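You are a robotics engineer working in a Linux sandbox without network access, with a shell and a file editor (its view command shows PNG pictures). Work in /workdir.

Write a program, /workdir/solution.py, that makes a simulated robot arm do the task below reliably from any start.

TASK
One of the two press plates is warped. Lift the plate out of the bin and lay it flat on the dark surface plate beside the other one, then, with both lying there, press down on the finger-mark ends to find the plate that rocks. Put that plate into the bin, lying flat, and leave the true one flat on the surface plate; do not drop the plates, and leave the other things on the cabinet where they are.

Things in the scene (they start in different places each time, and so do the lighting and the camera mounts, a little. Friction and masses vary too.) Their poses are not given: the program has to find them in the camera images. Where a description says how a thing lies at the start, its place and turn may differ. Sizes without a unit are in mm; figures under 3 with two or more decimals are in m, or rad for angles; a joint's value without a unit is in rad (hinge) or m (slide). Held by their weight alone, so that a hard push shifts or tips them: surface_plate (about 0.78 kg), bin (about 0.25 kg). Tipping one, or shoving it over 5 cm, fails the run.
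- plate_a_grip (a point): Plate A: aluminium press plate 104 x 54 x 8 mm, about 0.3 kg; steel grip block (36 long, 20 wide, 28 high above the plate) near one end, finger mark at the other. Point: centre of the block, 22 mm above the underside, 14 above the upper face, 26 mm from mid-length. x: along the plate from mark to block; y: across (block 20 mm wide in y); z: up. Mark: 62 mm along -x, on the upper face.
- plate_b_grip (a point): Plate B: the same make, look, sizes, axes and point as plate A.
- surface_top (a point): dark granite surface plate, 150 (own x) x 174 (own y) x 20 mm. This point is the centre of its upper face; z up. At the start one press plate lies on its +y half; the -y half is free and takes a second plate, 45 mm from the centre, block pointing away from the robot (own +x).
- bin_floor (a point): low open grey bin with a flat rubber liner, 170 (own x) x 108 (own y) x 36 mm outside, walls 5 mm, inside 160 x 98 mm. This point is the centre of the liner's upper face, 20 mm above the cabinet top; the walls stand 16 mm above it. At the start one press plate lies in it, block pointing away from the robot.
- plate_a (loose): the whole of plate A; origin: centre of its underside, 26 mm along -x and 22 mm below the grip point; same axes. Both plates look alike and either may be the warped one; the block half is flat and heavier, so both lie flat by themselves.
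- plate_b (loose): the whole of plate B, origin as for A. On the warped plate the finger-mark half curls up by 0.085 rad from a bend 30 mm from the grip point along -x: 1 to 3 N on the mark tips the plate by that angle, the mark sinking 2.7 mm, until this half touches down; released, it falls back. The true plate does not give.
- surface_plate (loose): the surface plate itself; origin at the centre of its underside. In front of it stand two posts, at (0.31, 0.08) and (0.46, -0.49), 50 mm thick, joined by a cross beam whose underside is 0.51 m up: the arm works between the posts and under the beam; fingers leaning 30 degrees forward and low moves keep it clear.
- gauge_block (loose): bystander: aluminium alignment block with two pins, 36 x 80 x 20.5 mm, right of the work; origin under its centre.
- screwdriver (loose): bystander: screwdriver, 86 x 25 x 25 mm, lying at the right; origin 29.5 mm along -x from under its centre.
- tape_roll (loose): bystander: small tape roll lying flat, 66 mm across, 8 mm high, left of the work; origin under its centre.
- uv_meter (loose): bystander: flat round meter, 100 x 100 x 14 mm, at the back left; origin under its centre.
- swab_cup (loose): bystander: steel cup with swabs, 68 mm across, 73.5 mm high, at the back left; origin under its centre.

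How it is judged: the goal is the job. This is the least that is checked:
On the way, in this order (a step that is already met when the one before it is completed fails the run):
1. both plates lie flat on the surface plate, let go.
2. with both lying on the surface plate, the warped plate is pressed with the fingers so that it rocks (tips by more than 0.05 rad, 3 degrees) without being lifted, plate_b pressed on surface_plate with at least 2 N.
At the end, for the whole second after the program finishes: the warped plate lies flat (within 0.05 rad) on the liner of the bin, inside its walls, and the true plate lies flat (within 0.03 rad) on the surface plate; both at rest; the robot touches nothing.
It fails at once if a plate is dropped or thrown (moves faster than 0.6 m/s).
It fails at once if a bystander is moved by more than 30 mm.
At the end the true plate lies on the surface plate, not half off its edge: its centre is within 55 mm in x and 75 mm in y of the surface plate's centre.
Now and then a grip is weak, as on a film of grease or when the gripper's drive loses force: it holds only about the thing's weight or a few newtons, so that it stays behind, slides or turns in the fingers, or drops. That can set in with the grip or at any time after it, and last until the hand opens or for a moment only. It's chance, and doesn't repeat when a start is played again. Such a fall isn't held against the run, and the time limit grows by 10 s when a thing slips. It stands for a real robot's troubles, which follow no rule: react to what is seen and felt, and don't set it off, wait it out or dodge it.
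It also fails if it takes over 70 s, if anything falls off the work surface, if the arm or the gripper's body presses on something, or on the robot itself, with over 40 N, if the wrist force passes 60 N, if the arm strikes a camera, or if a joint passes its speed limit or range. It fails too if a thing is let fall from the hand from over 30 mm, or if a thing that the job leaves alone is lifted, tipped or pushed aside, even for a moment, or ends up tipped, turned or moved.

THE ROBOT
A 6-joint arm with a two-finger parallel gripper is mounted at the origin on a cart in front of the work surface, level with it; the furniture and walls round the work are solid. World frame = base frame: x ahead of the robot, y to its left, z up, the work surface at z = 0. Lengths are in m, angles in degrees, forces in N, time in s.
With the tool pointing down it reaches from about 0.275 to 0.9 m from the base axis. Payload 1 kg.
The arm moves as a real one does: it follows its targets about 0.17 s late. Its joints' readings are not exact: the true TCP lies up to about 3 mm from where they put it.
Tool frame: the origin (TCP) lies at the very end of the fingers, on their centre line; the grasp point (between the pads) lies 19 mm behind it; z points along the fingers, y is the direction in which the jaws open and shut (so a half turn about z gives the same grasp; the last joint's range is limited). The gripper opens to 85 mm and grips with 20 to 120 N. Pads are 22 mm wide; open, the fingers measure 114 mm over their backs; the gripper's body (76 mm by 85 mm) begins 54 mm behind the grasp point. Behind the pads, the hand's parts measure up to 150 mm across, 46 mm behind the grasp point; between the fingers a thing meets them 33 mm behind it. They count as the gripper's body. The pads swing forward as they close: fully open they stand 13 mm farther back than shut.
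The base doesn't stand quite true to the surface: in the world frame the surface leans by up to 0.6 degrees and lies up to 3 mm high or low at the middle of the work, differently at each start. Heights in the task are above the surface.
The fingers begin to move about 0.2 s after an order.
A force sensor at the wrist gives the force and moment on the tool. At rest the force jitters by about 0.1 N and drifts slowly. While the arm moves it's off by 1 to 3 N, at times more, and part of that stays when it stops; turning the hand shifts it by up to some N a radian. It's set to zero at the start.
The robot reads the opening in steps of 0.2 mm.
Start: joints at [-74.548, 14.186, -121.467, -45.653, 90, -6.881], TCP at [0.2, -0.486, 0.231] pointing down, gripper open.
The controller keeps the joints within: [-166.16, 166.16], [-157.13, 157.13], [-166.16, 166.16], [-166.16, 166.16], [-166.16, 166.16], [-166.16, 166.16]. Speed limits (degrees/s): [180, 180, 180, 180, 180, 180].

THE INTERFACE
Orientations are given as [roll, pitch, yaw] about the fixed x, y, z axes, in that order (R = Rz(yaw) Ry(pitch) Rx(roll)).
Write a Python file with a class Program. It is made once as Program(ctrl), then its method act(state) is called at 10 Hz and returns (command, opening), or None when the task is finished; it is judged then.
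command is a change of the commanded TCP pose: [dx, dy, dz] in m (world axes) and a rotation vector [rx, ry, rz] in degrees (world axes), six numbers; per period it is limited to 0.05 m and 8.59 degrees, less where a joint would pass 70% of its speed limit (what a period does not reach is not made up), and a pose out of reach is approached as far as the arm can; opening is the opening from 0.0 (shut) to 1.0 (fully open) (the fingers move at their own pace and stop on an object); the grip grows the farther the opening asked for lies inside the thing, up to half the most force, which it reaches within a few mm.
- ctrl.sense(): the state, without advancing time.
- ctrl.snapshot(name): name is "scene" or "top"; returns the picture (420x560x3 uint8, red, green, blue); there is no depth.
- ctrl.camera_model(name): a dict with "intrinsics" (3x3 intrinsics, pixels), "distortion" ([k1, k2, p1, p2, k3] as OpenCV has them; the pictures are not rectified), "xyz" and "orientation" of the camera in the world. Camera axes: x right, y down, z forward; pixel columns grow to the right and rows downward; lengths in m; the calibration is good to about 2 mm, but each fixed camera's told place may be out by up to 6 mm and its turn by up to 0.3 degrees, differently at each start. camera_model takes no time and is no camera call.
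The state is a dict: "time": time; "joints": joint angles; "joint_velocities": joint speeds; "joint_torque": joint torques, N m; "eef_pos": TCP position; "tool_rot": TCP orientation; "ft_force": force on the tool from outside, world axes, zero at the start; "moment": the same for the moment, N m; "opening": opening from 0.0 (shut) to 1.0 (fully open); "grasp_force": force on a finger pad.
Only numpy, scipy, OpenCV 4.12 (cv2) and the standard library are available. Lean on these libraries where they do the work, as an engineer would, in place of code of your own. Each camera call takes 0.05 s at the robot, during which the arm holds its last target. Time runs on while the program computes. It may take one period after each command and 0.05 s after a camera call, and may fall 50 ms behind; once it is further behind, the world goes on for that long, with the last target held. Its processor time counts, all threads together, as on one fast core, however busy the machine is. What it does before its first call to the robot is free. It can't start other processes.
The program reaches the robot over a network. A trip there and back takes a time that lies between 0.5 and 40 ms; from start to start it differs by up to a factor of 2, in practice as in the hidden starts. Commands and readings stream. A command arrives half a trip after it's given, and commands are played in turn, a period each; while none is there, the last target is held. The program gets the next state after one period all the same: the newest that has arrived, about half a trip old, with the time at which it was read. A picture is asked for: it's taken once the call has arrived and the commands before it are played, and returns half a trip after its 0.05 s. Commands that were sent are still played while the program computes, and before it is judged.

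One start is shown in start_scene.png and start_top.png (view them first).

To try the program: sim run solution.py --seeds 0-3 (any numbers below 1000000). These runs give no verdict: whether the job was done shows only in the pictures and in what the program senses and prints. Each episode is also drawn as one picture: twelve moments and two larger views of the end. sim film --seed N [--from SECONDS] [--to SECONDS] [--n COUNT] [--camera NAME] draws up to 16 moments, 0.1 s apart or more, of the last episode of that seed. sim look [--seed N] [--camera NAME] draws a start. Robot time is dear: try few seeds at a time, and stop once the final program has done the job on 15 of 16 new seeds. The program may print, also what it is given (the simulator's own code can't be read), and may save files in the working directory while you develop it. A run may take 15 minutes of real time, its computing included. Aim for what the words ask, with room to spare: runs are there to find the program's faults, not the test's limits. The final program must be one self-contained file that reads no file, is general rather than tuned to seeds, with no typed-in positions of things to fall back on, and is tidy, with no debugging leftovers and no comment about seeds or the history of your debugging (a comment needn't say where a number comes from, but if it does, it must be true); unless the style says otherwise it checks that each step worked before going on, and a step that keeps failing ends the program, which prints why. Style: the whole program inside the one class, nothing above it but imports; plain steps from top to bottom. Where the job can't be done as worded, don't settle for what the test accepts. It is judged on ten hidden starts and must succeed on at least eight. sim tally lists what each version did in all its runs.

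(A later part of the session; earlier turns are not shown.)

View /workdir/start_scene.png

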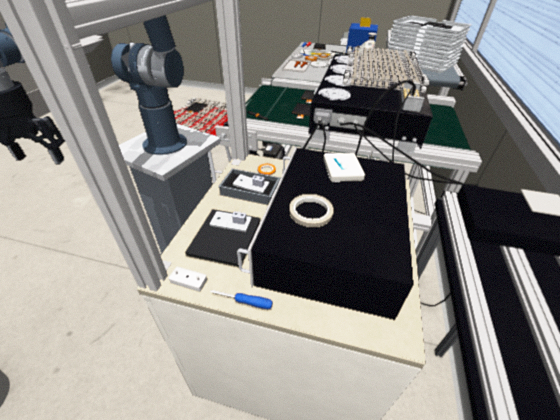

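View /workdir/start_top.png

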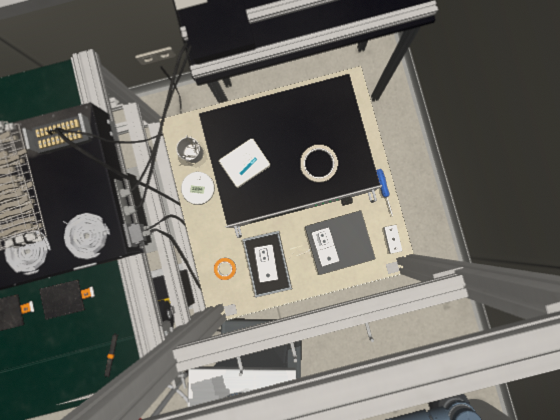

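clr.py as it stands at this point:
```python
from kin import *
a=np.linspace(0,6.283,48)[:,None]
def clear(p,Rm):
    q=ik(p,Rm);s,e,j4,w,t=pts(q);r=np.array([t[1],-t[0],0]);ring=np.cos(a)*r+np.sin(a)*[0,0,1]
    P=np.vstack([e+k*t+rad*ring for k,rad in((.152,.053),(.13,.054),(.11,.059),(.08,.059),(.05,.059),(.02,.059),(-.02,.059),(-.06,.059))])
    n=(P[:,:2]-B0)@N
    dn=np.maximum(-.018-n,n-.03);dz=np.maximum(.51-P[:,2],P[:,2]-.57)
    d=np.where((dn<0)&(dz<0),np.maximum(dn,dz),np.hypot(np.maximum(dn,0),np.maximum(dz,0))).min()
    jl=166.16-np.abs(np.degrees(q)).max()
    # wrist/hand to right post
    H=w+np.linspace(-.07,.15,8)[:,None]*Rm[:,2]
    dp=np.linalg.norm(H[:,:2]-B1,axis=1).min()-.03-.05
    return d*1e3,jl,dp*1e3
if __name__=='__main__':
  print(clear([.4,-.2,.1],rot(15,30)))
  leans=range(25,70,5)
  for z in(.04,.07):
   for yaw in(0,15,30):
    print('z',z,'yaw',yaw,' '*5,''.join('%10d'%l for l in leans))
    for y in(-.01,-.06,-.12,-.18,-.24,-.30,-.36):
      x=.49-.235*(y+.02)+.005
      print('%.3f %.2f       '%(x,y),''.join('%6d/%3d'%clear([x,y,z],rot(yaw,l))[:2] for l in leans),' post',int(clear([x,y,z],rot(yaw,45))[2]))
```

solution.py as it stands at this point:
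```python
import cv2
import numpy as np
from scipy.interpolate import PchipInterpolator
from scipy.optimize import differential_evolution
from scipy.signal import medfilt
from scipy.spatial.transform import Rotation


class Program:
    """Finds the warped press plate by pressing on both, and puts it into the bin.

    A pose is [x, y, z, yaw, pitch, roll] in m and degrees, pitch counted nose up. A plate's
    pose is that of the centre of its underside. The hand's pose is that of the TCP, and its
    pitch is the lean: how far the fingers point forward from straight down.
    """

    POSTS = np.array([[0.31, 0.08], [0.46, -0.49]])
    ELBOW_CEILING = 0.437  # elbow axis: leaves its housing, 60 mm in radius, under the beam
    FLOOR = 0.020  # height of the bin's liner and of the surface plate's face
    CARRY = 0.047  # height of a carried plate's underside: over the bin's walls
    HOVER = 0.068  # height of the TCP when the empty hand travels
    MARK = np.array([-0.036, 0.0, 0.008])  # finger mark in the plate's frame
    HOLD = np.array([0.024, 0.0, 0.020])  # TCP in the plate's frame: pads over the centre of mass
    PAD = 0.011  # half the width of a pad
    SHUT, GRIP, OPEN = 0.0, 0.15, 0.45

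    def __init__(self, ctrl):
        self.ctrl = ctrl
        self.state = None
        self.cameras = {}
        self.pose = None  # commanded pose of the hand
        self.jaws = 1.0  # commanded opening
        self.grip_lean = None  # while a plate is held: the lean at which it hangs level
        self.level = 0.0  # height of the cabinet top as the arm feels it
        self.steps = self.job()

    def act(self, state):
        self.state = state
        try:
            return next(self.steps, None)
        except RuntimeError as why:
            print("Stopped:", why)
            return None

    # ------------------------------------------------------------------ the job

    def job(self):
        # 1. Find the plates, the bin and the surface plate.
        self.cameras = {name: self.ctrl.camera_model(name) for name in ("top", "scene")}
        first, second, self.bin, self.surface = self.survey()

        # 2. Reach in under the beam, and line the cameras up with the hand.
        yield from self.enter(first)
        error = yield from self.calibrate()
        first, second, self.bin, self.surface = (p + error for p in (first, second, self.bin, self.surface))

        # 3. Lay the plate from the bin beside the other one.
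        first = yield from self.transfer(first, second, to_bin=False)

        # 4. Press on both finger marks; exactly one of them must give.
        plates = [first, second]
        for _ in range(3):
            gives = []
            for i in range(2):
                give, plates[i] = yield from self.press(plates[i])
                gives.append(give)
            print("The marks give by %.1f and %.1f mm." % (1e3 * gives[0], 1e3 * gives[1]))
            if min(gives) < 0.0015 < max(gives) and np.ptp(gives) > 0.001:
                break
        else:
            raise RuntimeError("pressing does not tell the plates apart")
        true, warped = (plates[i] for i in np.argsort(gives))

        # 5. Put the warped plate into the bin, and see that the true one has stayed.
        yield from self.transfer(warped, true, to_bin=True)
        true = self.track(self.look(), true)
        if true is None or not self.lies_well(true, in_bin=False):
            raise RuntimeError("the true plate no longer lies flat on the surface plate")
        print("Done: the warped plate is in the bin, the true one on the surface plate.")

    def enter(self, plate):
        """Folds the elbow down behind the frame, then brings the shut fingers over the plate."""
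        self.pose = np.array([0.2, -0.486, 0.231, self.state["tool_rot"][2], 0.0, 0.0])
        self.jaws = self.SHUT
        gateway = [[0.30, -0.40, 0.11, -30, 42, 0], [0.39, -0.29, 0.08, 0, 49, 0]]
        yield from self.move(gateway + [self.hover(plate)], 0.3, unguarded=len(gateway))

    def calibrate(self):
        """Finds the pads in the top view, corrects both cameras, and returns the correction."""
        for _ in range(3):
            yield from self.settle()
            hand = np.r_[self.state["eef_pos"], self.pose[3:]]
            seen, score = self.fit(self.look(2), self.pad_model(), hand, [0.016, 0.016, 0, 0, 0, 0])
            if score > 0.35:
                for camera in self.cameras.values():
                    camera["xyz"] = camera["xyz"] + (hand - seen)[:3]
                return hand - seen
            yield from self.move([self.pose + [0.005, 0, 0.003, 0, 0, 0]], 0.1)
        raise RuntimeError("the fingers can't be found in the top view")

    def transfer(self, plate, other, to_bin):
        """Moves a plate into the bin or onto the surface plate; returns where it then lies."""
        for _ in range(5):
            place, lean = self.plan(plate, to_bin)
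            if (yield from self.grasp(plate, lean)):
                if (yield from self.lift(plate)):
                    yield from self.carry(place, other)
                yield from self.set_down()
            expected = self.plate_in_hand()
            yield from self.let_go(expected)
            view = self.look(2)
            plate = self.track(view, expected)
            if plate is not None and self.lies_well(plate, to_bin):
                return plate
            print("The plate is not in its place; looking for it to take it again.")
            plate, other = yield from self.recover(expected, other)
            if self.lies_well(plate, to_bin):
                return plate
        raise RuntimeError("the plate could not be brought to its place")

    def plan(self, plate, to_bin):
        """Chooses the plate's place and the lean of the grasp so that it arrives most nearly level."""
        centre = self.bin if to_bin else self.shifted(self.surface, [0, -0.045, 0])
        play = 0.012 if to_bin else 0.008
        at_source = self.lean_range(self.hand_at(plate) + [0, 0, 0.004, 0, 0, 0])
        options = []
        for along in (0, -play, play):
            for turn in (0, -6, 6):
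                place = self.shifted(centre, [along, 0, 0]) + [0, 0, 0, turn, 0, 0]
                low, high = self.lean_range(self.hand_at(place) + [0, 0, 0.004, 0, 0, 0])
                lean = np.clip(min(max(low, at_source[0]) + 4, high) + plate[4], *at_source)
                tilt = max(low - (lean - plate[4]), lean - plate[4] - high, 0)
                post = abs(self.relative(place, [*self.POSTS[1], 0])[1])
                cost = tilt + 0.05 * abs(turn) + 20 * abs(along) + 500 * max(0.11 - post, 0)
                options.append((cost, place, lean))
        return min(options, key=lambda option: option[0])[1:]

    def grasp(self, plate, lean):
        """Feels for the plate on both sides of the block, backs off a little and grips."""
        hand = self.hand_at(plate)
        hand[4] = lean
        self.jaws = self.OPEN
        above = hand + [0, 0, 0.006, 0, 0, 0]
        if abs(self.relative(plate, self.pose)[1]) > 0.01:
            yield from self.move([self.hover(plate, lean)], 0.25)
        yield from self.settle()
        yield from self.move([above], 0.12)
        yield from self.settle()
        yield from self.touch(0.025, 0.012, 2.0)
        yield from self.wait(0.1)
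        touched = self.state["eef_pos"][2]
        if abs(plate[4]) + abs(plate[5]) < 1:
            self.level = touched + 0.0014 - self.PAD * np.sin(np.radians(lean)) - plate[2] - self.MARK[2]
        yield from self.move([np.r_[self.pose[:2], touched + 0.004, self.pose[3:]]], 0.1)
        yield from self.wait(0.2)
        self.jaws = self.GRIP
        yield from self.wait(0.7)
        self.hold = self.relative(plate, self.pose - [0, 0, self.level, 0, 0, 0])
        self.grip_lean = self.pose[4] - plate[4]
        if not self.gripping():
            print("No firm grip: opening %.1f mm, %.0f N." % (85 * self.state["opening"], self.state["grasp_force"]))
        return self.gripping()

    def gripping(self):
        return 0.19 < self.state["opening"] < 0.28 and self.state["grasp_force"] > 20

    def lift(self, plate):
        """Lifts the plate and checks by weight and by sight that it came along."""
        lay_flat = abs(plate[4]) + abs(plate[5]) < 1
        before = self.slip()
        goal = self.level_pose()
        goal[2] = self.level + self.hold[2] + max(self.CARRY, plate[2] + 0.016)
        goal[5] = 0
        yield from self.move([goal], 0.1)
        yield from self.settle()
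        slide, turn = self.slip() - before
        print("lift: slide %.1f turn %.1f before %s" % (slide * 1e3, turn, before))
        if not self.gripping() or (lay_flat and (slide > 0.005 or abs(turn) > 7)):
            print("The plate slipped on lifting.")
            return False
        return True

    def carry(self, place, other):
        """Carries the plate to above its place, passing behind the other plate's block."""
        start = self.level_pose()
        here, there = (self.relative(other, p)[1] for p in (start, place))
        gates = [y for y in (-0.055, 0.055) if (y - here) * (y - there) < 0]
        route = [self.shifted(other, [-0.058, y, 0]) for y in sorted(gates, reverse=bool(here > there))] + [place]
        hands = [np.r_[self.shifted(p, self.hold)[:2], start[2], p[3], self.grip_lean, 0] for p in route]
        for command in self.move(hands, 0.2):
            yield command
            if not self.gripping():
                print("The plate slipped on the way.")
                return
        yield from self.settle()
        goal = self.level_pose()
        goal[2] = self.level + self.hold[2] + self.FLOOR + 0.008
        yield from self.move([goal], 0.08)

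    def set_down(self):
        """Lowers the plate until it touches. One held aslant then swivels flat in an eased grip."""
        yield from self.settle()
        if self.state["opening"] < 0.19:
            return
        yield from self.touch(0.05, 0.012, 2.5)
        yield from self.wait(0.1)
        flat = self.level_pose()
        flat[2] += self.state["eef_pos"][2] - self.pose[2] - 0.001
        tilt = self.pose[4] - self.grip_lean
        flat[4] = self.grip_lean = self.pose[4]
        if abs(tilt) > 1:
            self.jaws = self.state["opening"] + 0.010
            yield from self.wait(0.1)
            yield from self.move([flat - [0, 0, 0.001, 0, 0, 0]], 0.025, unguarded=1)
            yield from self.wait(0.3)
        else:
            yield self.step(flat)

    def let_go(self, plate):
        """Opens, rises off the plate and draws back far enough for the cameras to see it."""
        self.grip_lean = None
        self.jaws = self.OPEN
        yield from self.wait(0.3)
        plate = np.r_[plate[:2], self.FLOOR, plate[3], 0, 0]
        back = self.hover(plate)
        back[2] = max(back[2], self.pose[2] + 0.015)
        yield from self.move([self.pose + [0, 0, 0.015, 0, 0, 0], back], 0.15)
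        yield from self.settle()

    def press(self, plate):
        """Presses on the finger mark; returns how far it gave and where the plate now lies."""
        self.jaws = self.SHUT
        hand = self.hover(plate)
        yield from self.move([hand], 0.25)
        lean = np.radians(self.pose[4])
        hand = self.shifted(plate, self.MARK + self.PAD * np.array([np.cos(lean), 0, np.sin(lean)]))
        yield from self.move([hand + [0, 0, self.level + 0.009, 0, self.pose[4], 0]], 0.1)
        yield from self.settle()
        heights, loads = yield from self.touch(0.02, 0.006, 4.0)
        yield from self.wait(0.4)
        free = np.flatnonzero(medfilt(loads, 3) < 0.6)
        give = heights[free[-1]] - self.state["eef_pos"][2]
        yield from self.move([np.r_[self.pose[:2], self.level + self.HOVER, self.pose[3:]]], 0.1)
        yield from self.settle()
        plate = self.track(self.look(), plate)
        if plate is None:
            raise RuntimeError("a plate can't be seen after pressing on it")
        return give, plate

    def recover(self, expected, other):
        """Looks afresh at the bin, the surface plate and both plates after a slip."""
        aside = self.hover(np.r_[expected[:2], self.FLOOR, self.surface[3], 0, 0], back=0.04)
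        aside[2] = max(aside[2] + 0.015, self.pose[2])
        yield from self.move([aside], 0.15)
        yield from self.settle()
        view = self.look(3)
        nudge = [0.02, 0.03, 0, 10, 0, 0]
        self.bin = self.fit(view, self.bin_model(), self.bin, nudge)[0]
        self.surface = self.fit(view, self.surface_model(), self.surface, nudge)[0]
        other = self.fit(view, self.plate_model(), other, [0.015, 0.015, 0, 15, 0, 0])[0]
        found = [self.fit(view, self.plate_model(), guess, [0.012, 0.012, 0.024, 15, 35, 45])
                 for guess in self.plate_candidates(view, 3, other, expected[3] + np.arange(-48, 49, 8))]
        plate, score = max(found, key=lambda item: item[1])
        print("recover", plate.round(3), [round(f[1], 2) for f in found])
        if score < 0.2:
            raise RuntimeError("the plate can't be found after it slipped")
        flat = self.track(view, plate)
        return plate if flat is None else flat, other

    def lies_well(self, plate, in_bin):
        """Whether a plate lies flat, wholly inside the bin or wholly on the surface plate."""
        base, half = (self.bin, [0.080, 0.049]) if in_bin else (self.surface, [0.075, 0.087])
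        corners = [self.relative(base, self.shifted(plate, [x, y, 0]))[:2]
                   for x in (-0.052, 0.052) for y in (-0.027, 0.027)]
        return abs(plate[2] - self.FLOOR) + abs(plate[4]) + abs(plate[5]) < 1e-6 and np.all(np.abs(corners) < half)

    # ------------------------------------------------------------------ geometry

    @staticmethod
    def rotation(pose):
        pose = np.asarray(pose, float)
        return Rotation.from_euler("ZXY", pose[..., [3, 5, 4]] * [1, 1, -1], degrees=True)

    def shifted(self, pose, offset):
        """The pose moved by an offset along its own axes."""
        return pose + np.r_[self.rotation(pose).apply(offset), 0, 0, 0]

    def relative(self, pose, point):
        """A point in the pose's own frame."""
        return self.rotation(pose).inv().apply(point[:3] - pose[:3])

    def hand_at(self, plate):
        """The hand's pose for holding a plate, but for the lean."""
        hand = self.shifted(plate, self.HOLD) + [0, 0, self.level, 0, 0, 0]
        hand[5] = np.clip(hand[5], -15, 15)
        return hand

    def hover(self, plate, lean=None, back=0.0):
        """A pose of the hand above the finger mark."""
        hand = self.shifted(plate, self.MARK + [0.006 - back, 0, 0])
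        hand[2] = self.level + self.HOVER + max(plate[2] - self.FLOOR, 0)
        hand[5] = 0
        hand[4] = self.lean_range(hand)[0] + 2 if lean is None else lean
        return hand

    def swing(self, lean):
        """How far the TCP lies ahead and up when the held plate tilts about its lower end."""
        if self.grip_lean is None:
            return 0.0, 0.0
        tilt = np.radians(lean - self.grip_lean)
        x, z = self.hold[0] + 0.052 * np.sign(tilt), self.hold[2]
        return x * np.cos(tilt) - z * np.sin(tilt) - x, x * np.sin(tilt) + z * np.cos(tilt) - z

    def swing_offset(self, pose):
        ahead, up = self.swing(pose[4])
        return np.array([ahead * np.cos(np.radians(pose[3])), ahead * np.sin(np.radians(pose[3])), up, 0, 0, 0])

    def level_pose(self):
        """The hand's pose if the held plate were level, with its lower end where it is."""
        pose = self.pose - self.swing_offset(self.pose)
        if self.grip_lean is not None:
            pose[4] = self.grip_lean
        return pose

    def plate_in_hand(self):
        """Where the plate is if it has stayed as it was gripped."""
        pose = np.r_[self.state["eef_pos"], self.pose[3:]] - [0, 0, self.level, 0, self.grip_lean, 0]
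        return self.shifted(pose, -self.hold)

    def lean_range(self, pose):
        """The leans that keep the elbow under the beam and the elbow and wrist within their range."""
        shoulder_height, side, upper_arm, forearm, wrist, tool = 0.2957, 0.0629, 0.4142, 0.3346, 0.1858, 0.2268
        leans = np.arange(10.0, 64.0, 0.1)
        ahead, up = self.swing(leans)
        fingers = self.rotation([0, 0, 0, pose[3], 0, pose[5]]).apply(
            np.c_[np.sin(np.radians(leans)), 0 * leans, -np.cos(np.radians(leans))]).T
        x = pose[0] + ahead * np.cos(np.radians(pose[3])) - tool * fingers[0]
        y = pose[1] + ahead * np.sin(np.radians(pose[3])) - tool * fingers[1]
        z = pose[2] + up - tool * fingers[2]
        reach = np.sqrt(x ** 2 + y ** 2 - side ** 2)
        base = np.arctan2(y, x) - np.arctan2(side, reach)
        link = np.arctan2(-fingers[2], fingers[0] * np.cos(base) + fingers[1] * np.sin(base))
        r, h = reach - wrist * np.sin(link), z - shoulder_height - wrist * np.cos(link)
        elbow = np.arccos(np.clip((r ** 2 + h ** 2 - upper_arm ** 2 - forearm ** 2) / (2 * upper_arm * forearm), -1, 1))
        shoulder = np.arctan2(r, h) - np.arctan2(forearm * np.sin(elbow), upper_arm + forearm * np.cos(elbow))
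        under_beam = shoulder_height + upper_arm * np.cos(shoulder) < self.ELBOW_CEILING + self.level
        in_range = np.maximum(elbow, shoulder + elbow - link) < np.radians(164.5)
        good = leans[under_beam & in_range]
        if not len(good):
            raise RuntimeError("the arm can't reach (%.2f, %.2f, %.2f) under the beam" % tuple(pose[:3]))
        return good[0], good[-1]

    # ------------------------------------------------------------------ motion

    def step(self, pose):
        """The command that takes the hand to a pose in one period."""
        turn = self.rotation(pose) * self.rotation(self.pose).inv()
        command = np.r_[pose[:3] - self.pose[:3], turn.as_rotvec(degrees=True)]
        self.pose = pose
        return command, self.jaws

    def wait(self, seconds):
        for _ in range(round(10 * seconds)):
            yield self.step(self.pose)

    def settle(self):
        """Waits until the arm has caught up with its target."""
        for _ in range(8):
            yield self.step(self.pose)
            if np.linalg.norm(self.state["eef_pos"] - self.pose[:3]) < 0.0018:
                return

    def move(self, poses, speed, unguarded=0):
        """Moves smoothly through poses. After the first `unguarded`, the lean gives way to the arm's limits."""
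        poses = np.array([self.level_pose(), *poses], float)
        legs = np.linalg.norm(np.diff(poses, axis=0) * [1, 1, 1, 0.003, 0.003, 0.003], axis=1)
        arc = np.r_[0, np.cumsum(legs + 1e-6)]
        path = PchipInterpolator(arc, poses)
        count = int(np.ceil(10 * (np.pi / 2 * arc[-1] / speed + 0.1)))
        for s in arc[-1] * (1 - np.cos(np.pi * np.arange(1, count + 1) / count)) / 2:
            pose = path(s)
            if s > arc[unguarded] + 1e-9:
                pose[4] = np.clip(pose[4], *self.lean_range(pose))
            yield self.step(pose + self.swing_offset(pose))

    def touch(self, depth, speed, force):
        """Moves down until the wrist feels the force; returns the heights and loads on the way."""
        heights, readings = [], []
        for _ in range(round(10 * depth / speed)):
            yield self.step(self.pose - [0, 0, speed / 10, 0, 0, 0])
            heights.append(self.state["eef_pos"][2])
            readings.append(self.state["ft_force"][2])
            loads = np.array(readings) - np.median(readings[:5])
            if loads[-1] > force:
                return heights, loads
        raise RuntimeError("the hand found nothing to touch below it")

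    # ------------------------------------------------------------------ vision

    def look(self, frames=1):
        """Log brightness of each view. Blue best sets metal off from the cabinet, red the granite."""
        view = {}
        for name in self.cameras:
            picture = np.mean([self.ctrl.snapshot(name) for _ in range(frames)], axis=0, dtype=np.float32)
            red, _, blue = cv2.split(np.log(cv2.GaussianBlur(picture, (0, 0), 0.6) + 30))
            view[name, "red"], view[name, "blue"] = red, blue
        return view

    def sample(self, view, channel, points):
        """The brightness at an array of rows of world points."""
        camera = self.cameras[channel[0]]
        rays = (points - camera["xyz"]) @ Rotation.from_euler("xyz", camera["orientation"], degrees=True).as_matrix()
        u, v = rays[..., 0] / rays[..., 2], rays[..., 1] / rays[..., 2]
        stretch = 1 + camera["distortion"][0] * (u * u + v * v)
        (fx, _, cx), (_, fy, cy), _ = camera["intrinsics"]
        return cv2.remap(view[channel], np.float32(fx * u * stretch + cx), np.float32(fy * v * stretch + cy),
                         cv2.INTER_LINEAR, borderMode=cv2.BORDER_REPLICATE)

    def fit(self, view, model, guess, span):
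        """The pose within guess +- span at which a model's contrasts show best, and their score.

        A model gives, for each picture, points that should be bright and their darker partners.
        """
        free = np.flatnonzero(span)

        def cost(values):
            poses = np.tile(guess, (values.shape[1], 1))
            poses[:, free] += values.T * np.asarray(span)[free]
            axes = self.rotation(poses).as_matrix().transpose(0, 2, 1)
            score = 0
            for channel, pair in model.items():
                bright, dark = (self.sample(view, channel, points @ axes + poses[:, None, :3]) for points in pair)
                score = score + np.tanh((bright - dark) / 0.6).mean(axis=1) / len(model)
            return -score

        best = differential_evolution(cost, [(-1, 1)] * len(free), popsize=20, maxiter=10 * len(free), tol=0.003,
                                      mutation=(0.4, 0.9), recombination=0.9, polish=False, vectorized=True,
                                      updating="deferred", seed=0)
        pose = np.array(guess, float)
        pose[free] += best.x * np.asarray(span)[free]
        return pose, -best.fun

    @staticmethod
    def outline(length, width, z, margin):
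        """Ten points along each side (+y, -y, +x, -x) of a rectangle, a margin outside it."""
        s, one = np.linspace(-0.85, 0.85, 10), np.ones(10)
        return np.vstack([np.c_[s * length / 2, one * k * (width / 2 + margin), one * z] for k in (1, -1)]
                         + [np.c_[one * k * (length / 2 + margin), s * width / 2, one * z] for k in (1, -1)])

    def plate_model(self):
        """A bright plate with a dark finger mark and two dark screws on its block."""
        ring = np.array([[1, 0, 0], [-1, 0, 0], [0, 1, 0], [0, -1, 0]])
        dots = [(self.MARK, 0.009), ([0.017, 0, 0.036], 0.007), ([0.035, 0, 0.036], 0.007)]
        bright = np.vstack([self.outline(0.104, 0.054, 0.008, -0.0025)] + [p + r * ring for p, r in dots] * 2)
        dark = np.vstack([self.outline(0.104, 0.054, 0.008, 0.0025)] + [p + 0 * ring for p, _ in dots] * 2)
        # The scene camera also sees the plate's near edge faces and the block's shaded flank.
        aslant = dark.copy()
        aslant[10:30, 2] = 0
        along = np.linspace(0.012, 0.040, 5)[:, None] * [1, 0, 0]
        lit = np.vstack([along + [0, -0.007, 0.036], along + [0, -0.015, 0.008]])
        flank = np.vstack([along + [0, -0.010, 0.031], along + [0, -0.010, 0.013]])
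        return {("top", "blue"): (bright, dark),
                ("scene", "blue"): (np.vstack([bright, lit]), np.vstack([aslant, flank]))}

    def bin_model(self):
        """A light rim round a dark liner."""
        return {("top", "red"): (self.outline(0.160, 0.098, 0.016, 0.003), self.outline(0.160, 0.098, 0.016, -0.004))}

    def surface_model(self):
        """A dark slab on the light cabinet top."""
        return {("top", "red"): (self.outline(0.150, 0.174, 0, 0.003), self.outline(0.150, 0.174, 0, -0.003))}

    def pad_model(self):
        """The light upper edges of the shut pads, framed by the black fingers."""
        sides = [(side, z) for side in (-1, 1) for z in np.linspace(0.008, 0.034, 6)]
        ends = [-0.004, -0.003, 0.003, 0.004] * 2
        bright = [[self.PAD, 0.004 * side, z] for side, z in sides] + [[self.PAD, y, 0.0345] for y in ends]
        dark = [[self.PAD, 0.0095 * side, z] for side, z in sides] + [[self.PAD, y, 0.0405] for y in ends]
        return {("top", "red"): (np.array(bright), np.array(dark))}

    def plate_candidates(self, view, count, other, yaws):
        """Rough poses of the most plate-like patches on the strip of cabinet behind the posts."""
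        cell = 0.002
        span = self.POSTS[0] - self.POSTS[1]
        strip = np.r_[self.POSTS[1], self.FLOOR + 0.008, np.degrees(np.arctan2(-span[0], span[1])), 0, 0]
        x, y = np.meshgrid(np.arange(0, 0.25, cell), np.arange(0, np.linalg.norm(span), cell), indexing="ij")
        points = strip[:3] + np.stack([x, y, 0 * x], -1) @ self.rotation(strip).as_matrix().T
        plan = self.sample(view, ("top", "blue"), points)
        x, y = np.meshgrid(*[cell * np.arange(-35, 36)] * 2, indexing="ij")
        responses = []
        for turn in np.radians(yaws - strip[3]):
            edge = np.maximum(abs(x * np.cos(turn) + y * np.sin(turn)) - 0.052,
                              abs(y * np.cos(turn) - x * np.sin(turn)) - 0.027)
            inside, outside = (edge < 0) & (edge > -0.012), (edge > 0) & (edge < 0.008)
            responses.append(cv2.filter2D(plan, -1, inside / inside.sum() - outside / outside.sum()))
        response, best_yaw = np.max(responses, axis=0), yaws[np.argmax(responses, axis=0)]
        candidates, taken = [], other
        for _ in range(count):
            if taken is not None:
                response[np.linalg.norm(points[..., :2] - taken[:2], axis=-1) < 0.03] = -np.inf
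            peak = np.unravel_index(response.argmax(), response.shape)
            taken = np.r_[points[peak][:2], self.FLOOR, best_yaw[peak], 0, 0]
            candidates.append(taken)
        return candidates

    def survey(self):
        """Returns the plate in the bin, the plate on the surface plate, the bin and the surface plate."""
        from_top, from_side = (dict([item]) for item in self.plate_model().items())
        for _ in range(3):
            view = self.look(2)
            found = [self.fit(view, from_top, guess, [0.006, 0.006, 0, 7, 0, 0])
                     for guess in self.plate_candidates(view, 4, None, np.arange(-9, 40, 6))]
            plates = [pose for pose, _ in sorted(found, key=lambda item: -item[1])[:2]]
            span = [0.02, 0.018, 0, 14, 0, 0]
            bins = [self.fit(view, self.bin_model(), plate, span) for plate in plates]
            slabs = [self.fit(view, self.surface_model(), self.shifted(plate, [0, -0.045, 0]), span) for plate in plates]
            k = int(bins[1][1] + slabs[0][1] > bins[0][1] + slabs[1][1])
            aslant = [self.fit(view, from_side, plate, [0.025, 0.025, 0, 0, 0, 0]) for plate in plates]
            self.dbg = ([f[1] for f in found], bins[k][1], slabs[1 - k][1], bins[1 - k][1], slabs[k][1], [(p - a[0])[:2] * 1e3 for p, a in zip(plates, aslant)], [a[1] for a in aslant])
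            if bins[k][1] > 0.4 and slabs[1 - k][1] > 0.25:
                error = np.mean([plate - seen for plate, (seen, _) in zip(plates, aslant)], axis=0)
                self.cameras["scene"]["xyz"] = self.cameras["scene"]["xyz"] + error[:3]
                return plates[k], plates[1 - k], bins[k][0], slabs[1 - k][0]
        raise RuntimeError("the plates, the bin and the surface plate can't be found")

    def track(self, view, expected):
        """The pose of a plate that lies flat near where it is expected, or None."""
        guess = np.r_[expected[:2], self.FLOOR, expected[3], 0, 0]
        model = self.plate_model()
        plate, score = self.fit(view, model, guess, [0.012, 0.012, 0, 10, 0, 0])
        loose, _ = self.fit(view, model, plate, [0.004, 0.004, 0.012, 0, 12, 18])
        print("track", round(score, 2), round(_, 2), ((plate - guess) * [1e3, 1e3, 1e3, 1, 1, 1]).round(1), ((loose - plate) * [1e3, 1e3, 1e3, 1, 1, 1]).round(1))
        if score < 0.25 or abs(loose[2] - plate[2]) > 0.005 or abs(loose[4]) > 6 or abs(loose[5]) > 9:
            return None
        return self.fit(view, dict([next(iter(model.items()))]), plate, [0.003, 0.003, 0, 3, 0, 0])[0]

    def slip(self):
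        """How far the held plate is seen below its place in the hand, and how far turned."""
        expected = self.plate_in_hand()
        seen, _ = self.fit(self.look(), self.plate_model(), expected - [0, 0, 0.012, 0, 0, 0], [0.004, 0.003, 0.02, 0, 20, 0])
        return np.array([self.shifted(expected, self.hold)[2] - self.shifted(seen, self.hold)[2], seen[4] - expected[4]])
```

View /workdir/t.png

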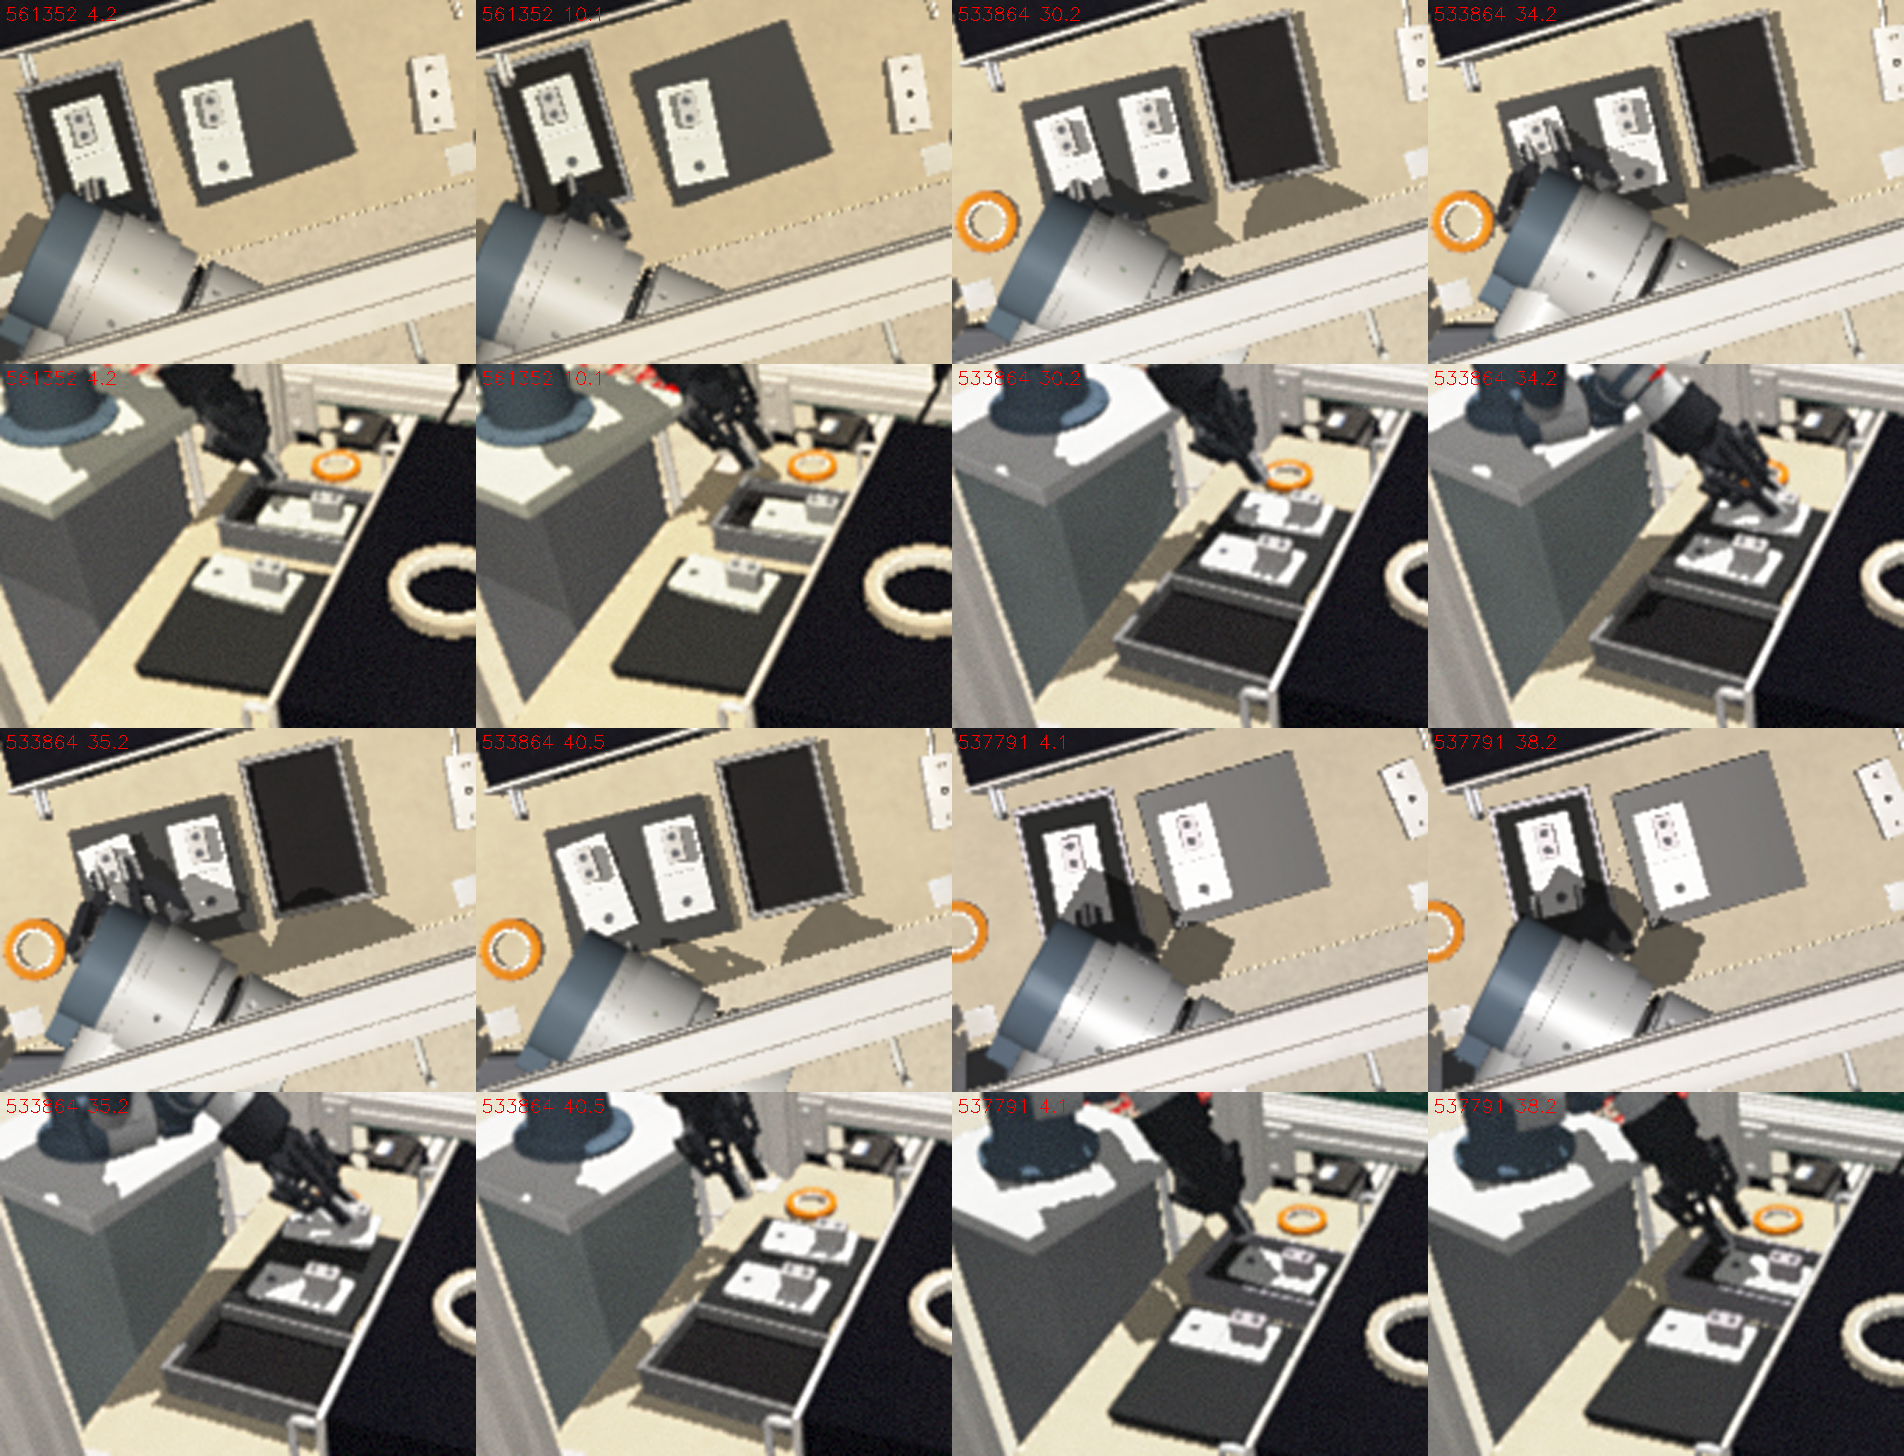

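```bash
cd /workdir; cat > edit.py <<'E'
s=open('solution.py').read()
a=s.index("    def job(self):");b=s.index("    # ------------------------------------------------------------------ geometry")
s=s[:a]+'''    def job(self):
        # 1. Find the plates, the bin and the surface plate.
        self.cameras = {name: self.ctrl.camera_model(name) for name in ("top", "scene")}
        first, second, self.bin, self.surface = self.survey()

        # 2. Reach in under the beam, and line the cameras up with the hand.
        yield from self.enter()
        error = yield from self.calibrate()
        first, second, self.bin, self.surface = (p + error for p in (first, second, self.bin, self.surface))

        # 3. Lay the plate from the bin beside the other one.
        plates = yield from self.transfer(first, second, to_bin=False)

        # 4. Press on both finger marks; exactly one of them must give.
        for _ in range(3):
            gives = []
            for plate in plates:
                gives.append((yield from self.press(plate)))
            print("The marks give by %.1f and %.1f mm." % (1e3 * gives[0], 1e3 * gives[1]))
            if min(gives) < 0.0015 < max(gives) and np.ptp(gives) > 0.001:
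                break
        else:
            raise RuntimeError("pressing does not tell the plates apart")
        true, warped = (plates[i] for i in np.argsort(gives))

        # 5. Put the warped plate into the bin.
        yield from self.transfer(warped, true, to_bin=True)
        print("Done: the warped plate is in the bin, the true one on the surface plate.")

    def enter(self):
        """Folds the elbow down behind the frame, then brings the shut fingers in between the posts."""
        self.pose = np.array([0.2, -0.486, 0.231, self.state["tool_rot"][2], 0.0, 0.0])
        self.jaws = self.SHUT
        gateway = [[0.30, -0.40, 0.11, -30, 42, 0], [0.39, -0.30, 0.08, 0, 49, 0]]
        yield from self.move(gateway + [self.lookout(-0.24, ahead=0.08)], 0.25, unguarded=len(gateway))

    def calibrate(self):
        """Finds the pads in the top view, corrects both cameras, and returns the correction."""
        for y in (-0.28, -0.20, -0.32):
            yield from self.settle()
            yield from self.wait(0.1)
            hand = np.r_[self.state["eef_pos"], self.pose[3:]]
            seen, score = self.fit(self.look(2), self.pad_model(), hand, [0.016, 0.016, 0, 0, 0, 0])
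            print("DBG calib", round(score, 2), ((hand - seen)[:2] * 1e3).round(1))
            if score > 0.45:
                for camera in self.cameras.values():
                    camera["xyz"] = camera["xyz"] + (hand - seen)[:3]
                return hand - seen
            yield from self.move([self.lookout(y, ahead=0.08)], 0.2)
        raise RuntimeError("the fingers can't be found in the top view")

    def transfer(self, plate, other, to_bin):
        """Moves a plate into the bin or onto the surface plate; returns where both plates then lie."""
        for _ in range(6):
            place, lean = self.plan(plate, to_bin)
            if (yield from self.grasp(plate, lean)):
                if (yield from self.lift(plate)):
                    yield from self.carry(place, other, to_bin)
                yield from self.set_down()
                plate = self.plate_in_hand()
            yield from self.let_go(plate)
            plate, other = self.inspect(plate, other)
            if self.lies_flat(plate) and self.overhang(plate, to_bin) < 0.002:
                if self.overhang(other, in_bin=False) > 0.015:
                    raise RuntimeError("the other plate has been pushed off the surface plate")
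                return plate, other
            print("The plate is not in its place; taking it again.")
        raise RuntimeError("the plate could not be brought to its place")

    def plan(self, plate, to_bin):
        """Chooses the plate's place and the lean of the grasp so that it arrives most nearly level."""
        centre = self.bin if to_bin else self.shifted(self.surface, [0, -0.045, 0])
        play = 0.012 if to_bin else 0.008
        if self.post_distance(plate) < 0.07:
            raise RuntimeError("the plate points at a post, which leaves no room for the wrist")
        at_source = self.lean_range(self.hand_at(plate) + [0, 0, 0.004, 0, 0, 0])
        options = []
        for along in (0, -play, play):
            for turn in (0, -6, 6):
                place = self.shifted(centre, [along, 0, 0]) + [0, 0, 0, turn, 0, 0]
                low, high = self.lean_range(self.hand_at(place) + [0, 0, 0.004, 0, 0, 0])
                lean = np.clip(min(max(low, at_source[0]) + 3, high) + plate[4], *at_source)
                tilt = max(low - (lean - plate[4]), lean - plate[4] - high, 0)
                cost = tilt + 0.05 * abs(turn) + 20 * abs(along) + 500 * max(0.11 - self.post_distance(place), 0)
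                options.append((cost, place, lean))
        return min(options, key=lambda option: option[0])[1:]

    def grasp(self, plate, lean):
        """Feels for the plate on both sides of the block, backs off a little and grips."""
        self.jaws = self.OPEN
        yield from self.move([self.hover(plate)], 0.25)
        yield from self.settle()
        above = self.hand_at(plate) + [0, 0, 0.007, 0, 0, 0]
        above[4] = lean
        for command in self.move([above], 0.12):
            yield command
            if self.state["grasp_force"] > 2:
                print("The fingers met something on the way to the block.")
                return False
        yield from self.settle()
        touch = yield from self.touch(0.025, 0.012, 1.5)
        if touch is None:
            print("The fingers felt no plate.")
            return False
        touched = touch[0][-1]
        level = touched + 0.0016 - self.PAD * np.sin(np.radians(self.pose[4])) - plate[2] - self.MARK[2]
        if self.lies_flat(plate) and abs(level) < 0.008:
            self.level = level
        yield from self.move([np.r_[self.pose[:2], touched + 0.0035, self.pose[3:]]], 0.1)
        yield from self.wait(0.1)
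        self.jaws = self.GRIP
        yield from self.wait(0.7)
        if not self.gripping():
            print("No firm grip: opening %.1f mm, %.0f N." % (85 * self.state["opening"], self.state["grasp_force"]))
            return False
        self.hold = self.relative(plate, self.pose - [0, 0, self.level, 0, 0, 0]) * [1, 0, 1]
        self.grip_lean = self.pose[4] - plate[4]
        return True

    def gripping(self, force=40):
        return 0.19 < self.state["opening"] < 0.28 and self.state["grasp_force"] > force

    def lift(self, plate):
        """Lifts the plate and checks that it came along."""
        before = self.slip()
        goal = self.level_pose()
        goal[2] = self.level + self.hold[2] + max(self.CARRY, plate[2] + 0.016)
        goal[5] = 0
        yield from self.move([goal], 0.1)
        yield from self.settle()
        if not self.lies_flat(plate):
            return (yield from self.allow_for_slip())
        slide, turn = self.slip() - before
        print("DBG lift: slide %.1f turn %.1f before %s" % (slide * 1e3, turn, before))
        if not self.gripping() or slide > 0.004 or abs(turn) > 7:
            print("The plate slipped on lifting.")
            return False
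        return True

    def carry(self, place, other, to_bin):
        """Carries the plate to just above its place. Stops for a look whenever the grip changes."""
        for _ in range(6):
            route, arrives = self.route(place, other, to_bin)
            grip = self.state["grasp_force"]
            for command in self.move(route, 0.2):
                yield command
                if abs(self.state["grasp_force"] - grip) > (1.0 if grip > 40 else 10.0) or not self.gripping(0):
                    print("The grip changed on the way.")
                    arrives = False
                    break
            yield from self.settle()
            if arrives:
                goal = self.level_pose()
                goal[2] = self.level + self.hold[2] + self.FLOOR + 0.008
                yield from self.move([goal], 0.08)
                return
            if not (yield from self.allow_for_slip()):
                return

    def route(self, place, other, to_bin):
        """The hand's next stretch with the plate, and whether that ends at the place.

        The way leads behind the other plate's block, and a long one is broken before the bin's wall.
        """
        start = self.level_pose()
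        plate = self.shifted(np.r_[start[:4], 0, 0], -self.hold)
        here, there = (self.relative(other, p)[1] for p in (plate, place))
        stops = [plate, place]
        if here * np.sign(there) < 0.05:
            gates = np.clip([here, there], -0.055, 0.055)
            stops[1:1] = [self.shifted(other, [-0.058, y, 0]) for y in gates]
        arrives = True
        gaps = [abs(self.relative(self.bin, p)[1]) - 0.095 for p in stops]
        if to_bin and gaps[0] > 0.05:
            k = next(i for i, gap in enumerate(gaps) if gap < 0)
            stops[k:] = [stops[k - 1] + (stops[k] - stops[k - 1]) * gaps[k - 1] / (gaps[k - 1] - gaps[k])]
            arrives = False
        return [np.r_[self.shifted(p, self.hold)[:2], start[2], p[3], self.grip_lean, 0] for p in stops[1:]], arrives

    def allow_for_slip(self):
        """Sees how the plate now hangs and raises it by what it has slid; False if it is lost."""
        if not self.gripping(0):
            print("The plate has left the fingers.")
            return False
        slide, turn = self.slip()
        print("DBG allow: slide %.1f turn %.1f" % (slide * 1e3, turn))
        if slide > 0.003 or abs(turn) > 5:
            self.hold[2] += slide
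            self.grip_lean -= turn
            goal = self.level_pose()
            goal[2] = max(goal[2], self.level + self.hold[2] + self.CARRY)
            yield from self.move([goal], 0.08)
        return True

    def set_down(self):
        """Lowers the plate until it touches. One held aslant then swivels flat in an eased grip."""
        yield from self.settle()
        if not self.gripping(0):
            return
        empty = self.state["ft_force"][2]
        if (yield from self.touch(0.06, 0.012, 2.0, lambda: not self.gripping(0))) is None:
            return
        flat = self.level_pose()
        tilt = self.pose[4] - self.grip_lean
        flat[4] = self.grip_lean = self.pose[4]
        print("DBG tilt %.1f" % tilt)
        if abs(tilt) > 1.5:
            self.jaws = self.EASED
            yield from self.wait(0.3)
            for command in self.move([flat - [0, 0, 0.002, 0, 0, 0]], 0.02, unguarded=1):
                yield command
                if self.state["ft_force"][2] - empty > 7:
                    break
            else:
                yield from self.wait(0.4)
            yield self.step(np.r_[self.pose[:2], self.state["eef_pos"][2], self.pose[3:]])

    def let_go(self, plate):
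        """Opens, rises off the plate and draws back to where the arm hides nothing."""
        self.grip_lean = None
        self.jaws = self.OPEN
        yield from self.wait(0.3)
        up = self.pose + [0, 0, 0.02, 0, 0, 0]
        back = self.shifted(np.r_[up[:4], 0, 0], [-0.05, 0, 0.01]) + [0, 0, 0, 0, up[4], 0]
        away = self.lookout(np.clip(plate[1], -0.33, -0.14), ahead=0.03)
        away[2] = max(away[2], back[2])
        yield from self.move([up, back, away], 0.2)
        yield from self.settle()

    def inspect(self, expected, other):
        """Finds everything anew; returns the plate that was handled and the other one."""
        view = self.look(2)
        nudge = [0.02, 0.025, 0, 10, 0, 0]
        old = self.bin, self.surface
        self.bin = self.fit(view, self.bin_model(), self.bin, nudge)[0]
        self.surface = self.fit(view, self.surface_model(), self.surface, nudge)[0]
        print("DBG moved", ((self.bin - old[0])[[0, 1, 3]] * [1e3, 1e3, 1]).round(1), ((self.surface - old[1])[[0, 1, 3]] * [1e3, 1e3, 1]).round(1))
        seen = self.track(view, other)
        other = other if seen is None else seen
        plate = self.track(view, expected)
        if plate is None:
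            guesses = self.plate_candidates(view, 3, other, expected[3] + np.arange(-48, 49, 8))
            found = [self.fit(view, self.plate_model(), guess, [0.012, 0.014, 0.024, 15, 35, 55]) for guess in guesses]
            plate, score = max(found, key=lambda item: item[1])
            print("DBG search", plate.round(3), [round(float(f[1]), 2) for f in found])
            if score < 0.3:
                raise RuntimeError("the plate can't be found after it slipped")
            flat = self.track(view, plate)
            plate = plate if flat is None else flat
        return plate, other

    def press(self, plate):
        """Presses on the finger mark with the shut fingers; returns how far it gave."""
        self.jaws = self.SHUT
        yield from self.move([self.hover(plate)], 0.25)
        lean = np.radians(self.pose[4])
        hand = self.shifted(plate, self.MARK + self.PAD * np.array([np.cos(lean), 0, np.sin(lean)]))
        yield from self.move([hand + [0, 0, self.level + 0.009, 0, self.pose[4], 0]], 0.1)
        yield from self.settle()
        touch = yield from self.touch(0.02, 0.006, 5.0)
        if touch is None:
            raise RuntimeError("the fingers felt no plate under the finger mark")
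        heights, loads = touch
        yield from self.wait(0.2)
        yield from self.move([np.r_[self.pose[:2], self.level + self.HOVER, self.pose[3:]]], 0.1)
        last_free = np.flatnonzero(medfilt(loads, 3) < 0.6)[-1]
        return heights[last_free] - heights[-1]

    def lies_flat(self, plate):
        """Whether a pose is one of lying flat on the liner or the surface plate."""
        return np.allclose(plate[[2, 4, 5]], [self.FLOOR, 0, 0])

    def overhang(self, plate, in_bin):
        """How far a plate's corners reach beyond the liner or the surface plate."""
        base, half = (self.bin, [0.080, 0.049]) if in_bin else (self.surface, [0.075, 0.087])
        corners = [self.relative(base, self.shifted(plate, [x, y, 0]))[:2]
                   for x in (-0.052, 0.052) for y in (-0.027, 0.027)]
        return np.max(np.abs(corners) - half)

'''+s[b:]
a=s.index("    def hand_at(self");b=s.index("    def swing(self")
s=s[:a]+'''    def between_posts(self):
        """A pose at the right post, with y towards the left one and x towards the work."""
        span = self.POSTS[0] - self.POSTS[1]
        return np.r_[self.POSTS[1], 0, np.degrees(np.arctan2(-span[0], span[1])), 0, 0]

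    def post_distance(self, plate):
        """How closely the wrist, behind a plate and in line with it, passes the nearer post."""
        level = np.r_[plate[:4], 0, 0]
        return min(abs(self.relative(level, np.r_[post, 0])[1]) for post in self.POSTS)

    def hand_at(self, plate):
        """The hand's pose for holding a plate, but for the lean."""
        hand = self.shifted(plate, self.HOLD) + [0, 0, self.level, 0, 0, 0]
        hand[5] = np.clip(hand[5], -25, 25)
        return hand

    def hover(self, plate):
        """A pose of the hand above the finger mark."""
        hand = self.shifted(plate, self.MARK + [0.006, 0, self.HOVER - self.FLOOR - self.MARK[2]])
        hand[2] = self.level + max(hand[2], self.HOVER)
        hand[5] = np.clip(hand[5], -25, 25)
        hand[4] = self.lean_range(hand)[0] + 2
        return hand

    def lookout(self, y, ahead):
        """A pose of the hand a little ahead of the line of the posts."""
        hand = self.shifted(self.between_posts(), [ahead, y - self.POSTS[1, 1], self.level + self.HOVER])
        hand[3] = 5
        hand[4] = self.lean_range(hand)[0] + 2
        return hand

'''+s[b:]
s=s.replace("SHUT, GRIP, OPEN = 0.0, 0.15, 0.45","SHUT, GRIP, EASED, OPEN = 0.0, 0.15, 0.232, 0.45  # openings; the block is 0.235 wide")
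s=s.replace("        self.level = 0.0  #","        self.hold = None  # while a plate is held: the TCP in its frame\n        self.bin = self.surface = None  # poses of the liner's and the surface plate's upper faces\n        self.level = 0.0  #")
s=s.replace("self.ELBOW_CEILING + self.level","self.ELBOW_CEILING + min(self.level, 0)").replace("np.arange(10.0, 64.0, 0.1)","np.arange(10.0, 72.0, 0.1)")
a=s.index("    def touch(self");b=s.index("    # ------------------------------------------------------------------ vision")
s=s[:a]+'''    def touch(self, depth, speed, force, give_up=lambda: False):
        """Moves down until the wrist feels the force; returns the heights and loads on the way, or None."""
        heights, readings = [], []
        for _ in range(round(10 * depth / speed)):
            yield self.step(self.pose - [0, 0, speed / 10, 0, 0, 0])
            heights.append(self.state["eef_pos"][2])
            readings.append(self.state["ft_force"][2])
            loads = np.array(readings) - np.median(readings[:5])
            if give_up():
                break
            if loads[-1] > force and heights[-1] - self.pose[2] > 0.002:
                yield self.step(np.r_[self.pose[:2], heights[-1] - 0.001, self.pose[3:]])
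                return heights, loads
        return None

'''+s[b:]
s=s.replace('''        span = self.POSTS[0] - self.POSTS[1]
        strip = np.r_[self.POSTS[1], self.FLOOR + 0.008, np.degrees(np.arctan2(-span[0], span[1])), 0, 0]
        x, y = np.meshgrid(np.arange(0, 0.25, cell), np.arange(0, np.linalg.norm(span), cell), indexing="ij")
''','''        strip = self.shifted(self.between_posts(), [0, 0, self.FLOOR + 0.008])
        width = np.linalg.norm(self.POSTS[0] - self.POSTS[1])
        x, y = np.meshgrid(np.arange(0, 0.25, cell), np.arange(0, width, cell), indexing="ij")
''')
s=s.replace('print("track"','print("DBG track"').replace("if score < 0.25 or abs(loose","if score < 0.35 or abs(loose")
open('solution.py','w').write(s)
E
python3 edit.py
cat > dry.py <<'E'
# kinematic dry run of the planned paths on the saved layouts
import pickle,numpy as np
from solution import Program
from clr import *
L=pickle.load(open('d/L6.pkl','rb'))
def run(p,g,log):
    for c in g:
        p.state['eef_pos']=p.pose[:3].copy();Rm=(p.rotation(p.pose)*R.from_euler('x',180,degrees=True)).as_matrix()
        log.append((*clear(p.pose[:3],Rm),*np.degrees(ik(p.pose[:3],Rm)),p.pose[4],0 if p.grip_lean is None else p.pose[4]-p.grip_lean))
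for pb,ps,b,s in L:
  out=[]
  for warped in(0,1):
    p=Program(None);p.bin,p.surface=b,s;p.state={'tool_rot':[0,0,-67.67],'grasp_force':60,'opening':.22};log=[];T=[]
    p.slip=lambda:np.zeros(2)
    run(p,p.enter(),log)
    def tr(pl,o,tb):
        place,lean=p.plan(pl,tb);h=p.hand_at(pl);h[4]=lean
        run(p,p.move([p.hover(pl)],.25),log);run(p,p.move([h],.12),log);p.hold=p.HOLD.copy();p.grip_lean=lean
        import io,contextlib
        with contextlib.redirect_stdout(io.StringIO()):
            run(p,p.lift(pl),log);run(p,p.carry(place,o,tb),log)
        T.append((round(lean),round(p.pose[4]-p.grip_lean)));p.pose[2]=.04;run(p,p.let_go(place),log);return place
    a=tr(pb,ps,False)
    for x in(a,ps): run(p,p.move([p.hover(x)],.25),log)
    tr(*((a,ps),(ps,a))[warped],True);g=np.array(log)
    out.append('%s clr %2d jl %.1f post %3d v %3d lean %d tilt %d..%d'%(T,g[:,0].min(),g[:,1].min(),g[:,2].min(),np.abs(np.diff(g[:,3:8],axis=0)).max()*10,g[:,8].max(),g[:,9].min(),g[:,9].max()))
  print(int(pb[1]*1e3),int(ps[1]*1e3),' | '.join(out))
E
python3 dry.py
```

```text
-268 -67 [(49, 0), (49, 0)] clr 14 jl 1.7 post 122 v 108 lean 52 tilt 0..2 | [(49, 0), (44, 0)] clr 14 jl 1.7 post 125 v 108 lean 52 tilt -5..5
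-45 -175 [(42, 6), (46, 0)] clr 16 jl 1.4 post 132 v 108 lean 52 tilt -7..10 | [(42, 6), (40, 0)] clr 14 jl 1.6 post 132 v 108 lean 52 tilt -3..10
-77 -200 [(44, 4), (47, 0)] clr 18 jl 1.6 post 111 v 108 lean 56 tilt -1..12 | [(44, 4), (45, 0)] clr 14 jl 1.6 post 111 v 108 lean 56 tilt 0..12
-296 -96 [(55, 0), (53, 0)] clr 19 jl 3.3 post  80 v 108 lean 62 tilt 0..2 | [(55, 0), (49, 0)] clr 19 jl 1.7 post  80 v 108 lean 62 tilt -4..3
-31 -266 [(40, 12), (47, -4)] clr 14 jl 1.4 post  46 v 108 lean 60 tilt -3..21 | [(40, 12), (46, -2)] clr 14 jl 1.4 post  46 v 108 lean 60 tilt -2..21
-282 -74 [(49, 0), (50, 0)] clr 16 jl 3.6 post 101 v 108 lean 53 tilt 0..2 | [(49, 0), (46, 0)] clr 16 jl 1.7 post 111 v 108 lean 53 tilt -5..4
-64 -199 [(47, 2), (49, 0)] clr 18 jl 1.6 post 100 v 108 lean 55 tilt -2..6 | [(47, 2), (44, 0)] clr 14 jl 1.6 post 100 v 108 lean 55 tilt 0..6
-300 -108 [(50, 0), (52, 0)] clr 16 jl 7.1 post  80 v 108 lean 55 tilt 0..2 | [(50, 0), (44, 4)] clr 16 jl 1.7 post  92 v 108 lean 55 tilt 0..11
-85 -216 [(45, 1), (46, 0)] clr 19 jl 1.5 post  98 v 108 lean 60 tilt 0..15 | [(45, 1), (46, 0)] clr 14 jl 1.5 post  98 v 108 lean 60 tilt 0..15
-35 -260 [(41, 11), (49, -2)] clr 14 jl 1.5 post  43 v 108 lean 69 tilt -1..28 | [(41, 11), (50, -3)] clr 14 jl 1.4 post  43 v 108 lean 69 tilt -2..28
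-35 -258 [(32, 20), (47, -9)] clr 14 jl 1.1 post  59 v 108 lean 58 tilt -8..26 | [(32, 20), (44, -7)] clr 14 jl 1.2 post  59 v 108 lean 58 tilt -6..26
-210 -8 [(44, 0), (44, 0)] clr 14 jl 1.6 post 147 v 108 lean 48 tilt 0..4 | [(44, 0), (37, 5)] clr 14 jl 1.6 post 147 v 108 lean 48 tilt -6..9
-128 -250 [(51, 0), (52, 0)] clr 20 jl 1.7 post  48 v 108 lean 58 tilt 0..7 | [(51, 0), (50, 0)] clr 14 jl 1.7 post  48 v 108 lean 58 tilt 0..7
-101 -284 [(50, 0), (50, 0)] clr 20 jl 1.7 post  26 v 108 lean 56 tilt 0..6 | [(50, 0), (49, 0)] clr 14 jl 1.7 post  26 v 108 lean 56 tilt 0..6
-295 -67 [(51, 0), (52, 0)] clr 19 jl 1.7 post  95 v 108 lean 55 tilt 0..2 | [(51, 0), (43, 4)] clr 19 jl 1.7 post  95 v 108 lean 55 tilt -4..9
-298 -40 [(50, 0), (52, 0)] clr 17 jl 1.7 post  84 v 108 lean 55 tilt 0..2 | [(50, 0), (41, 8)] clr 14 jl 1.7 post  94 v 108 lean 55 tilt -2..12
-142 -258 [(55, 0), (55, 0)] clr 20 jl 1.7 post  34 v 108 lean 61 tilt 0..3 | [(55, 0), (51, 0)] clr 15 jl 3.2 post  34 v 108 lean 61 tilt 0..3
-274 -66 [(51, 0), (52, 0)] clr 19 jl 1.7 post 107 v 108 lean 56 tilt 0..2 | [(51, 0), (39, 11)] clr 14 jl 1.7 post 112 v 108 lean 56 tilt -1..15
-294 -85 [(51, 0), (54, 0)] clr 20 jl 4.0 post  85 v 108 lean 58 tilt 0..2 | [(51, 0), (45, 4)] clr 20 jl 1.7 post  97 v 108 lean 56 tilt -3..9
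-17 -146 [(39, 5), (43, 0)] clr 14 jl 1.5 post 147 v 108 lean 48 tilt -6..9 | [(39, 5), (39, 0)] clr 14 jl 1.5 post 147 v 108 lean 48 tilt -2..9
```

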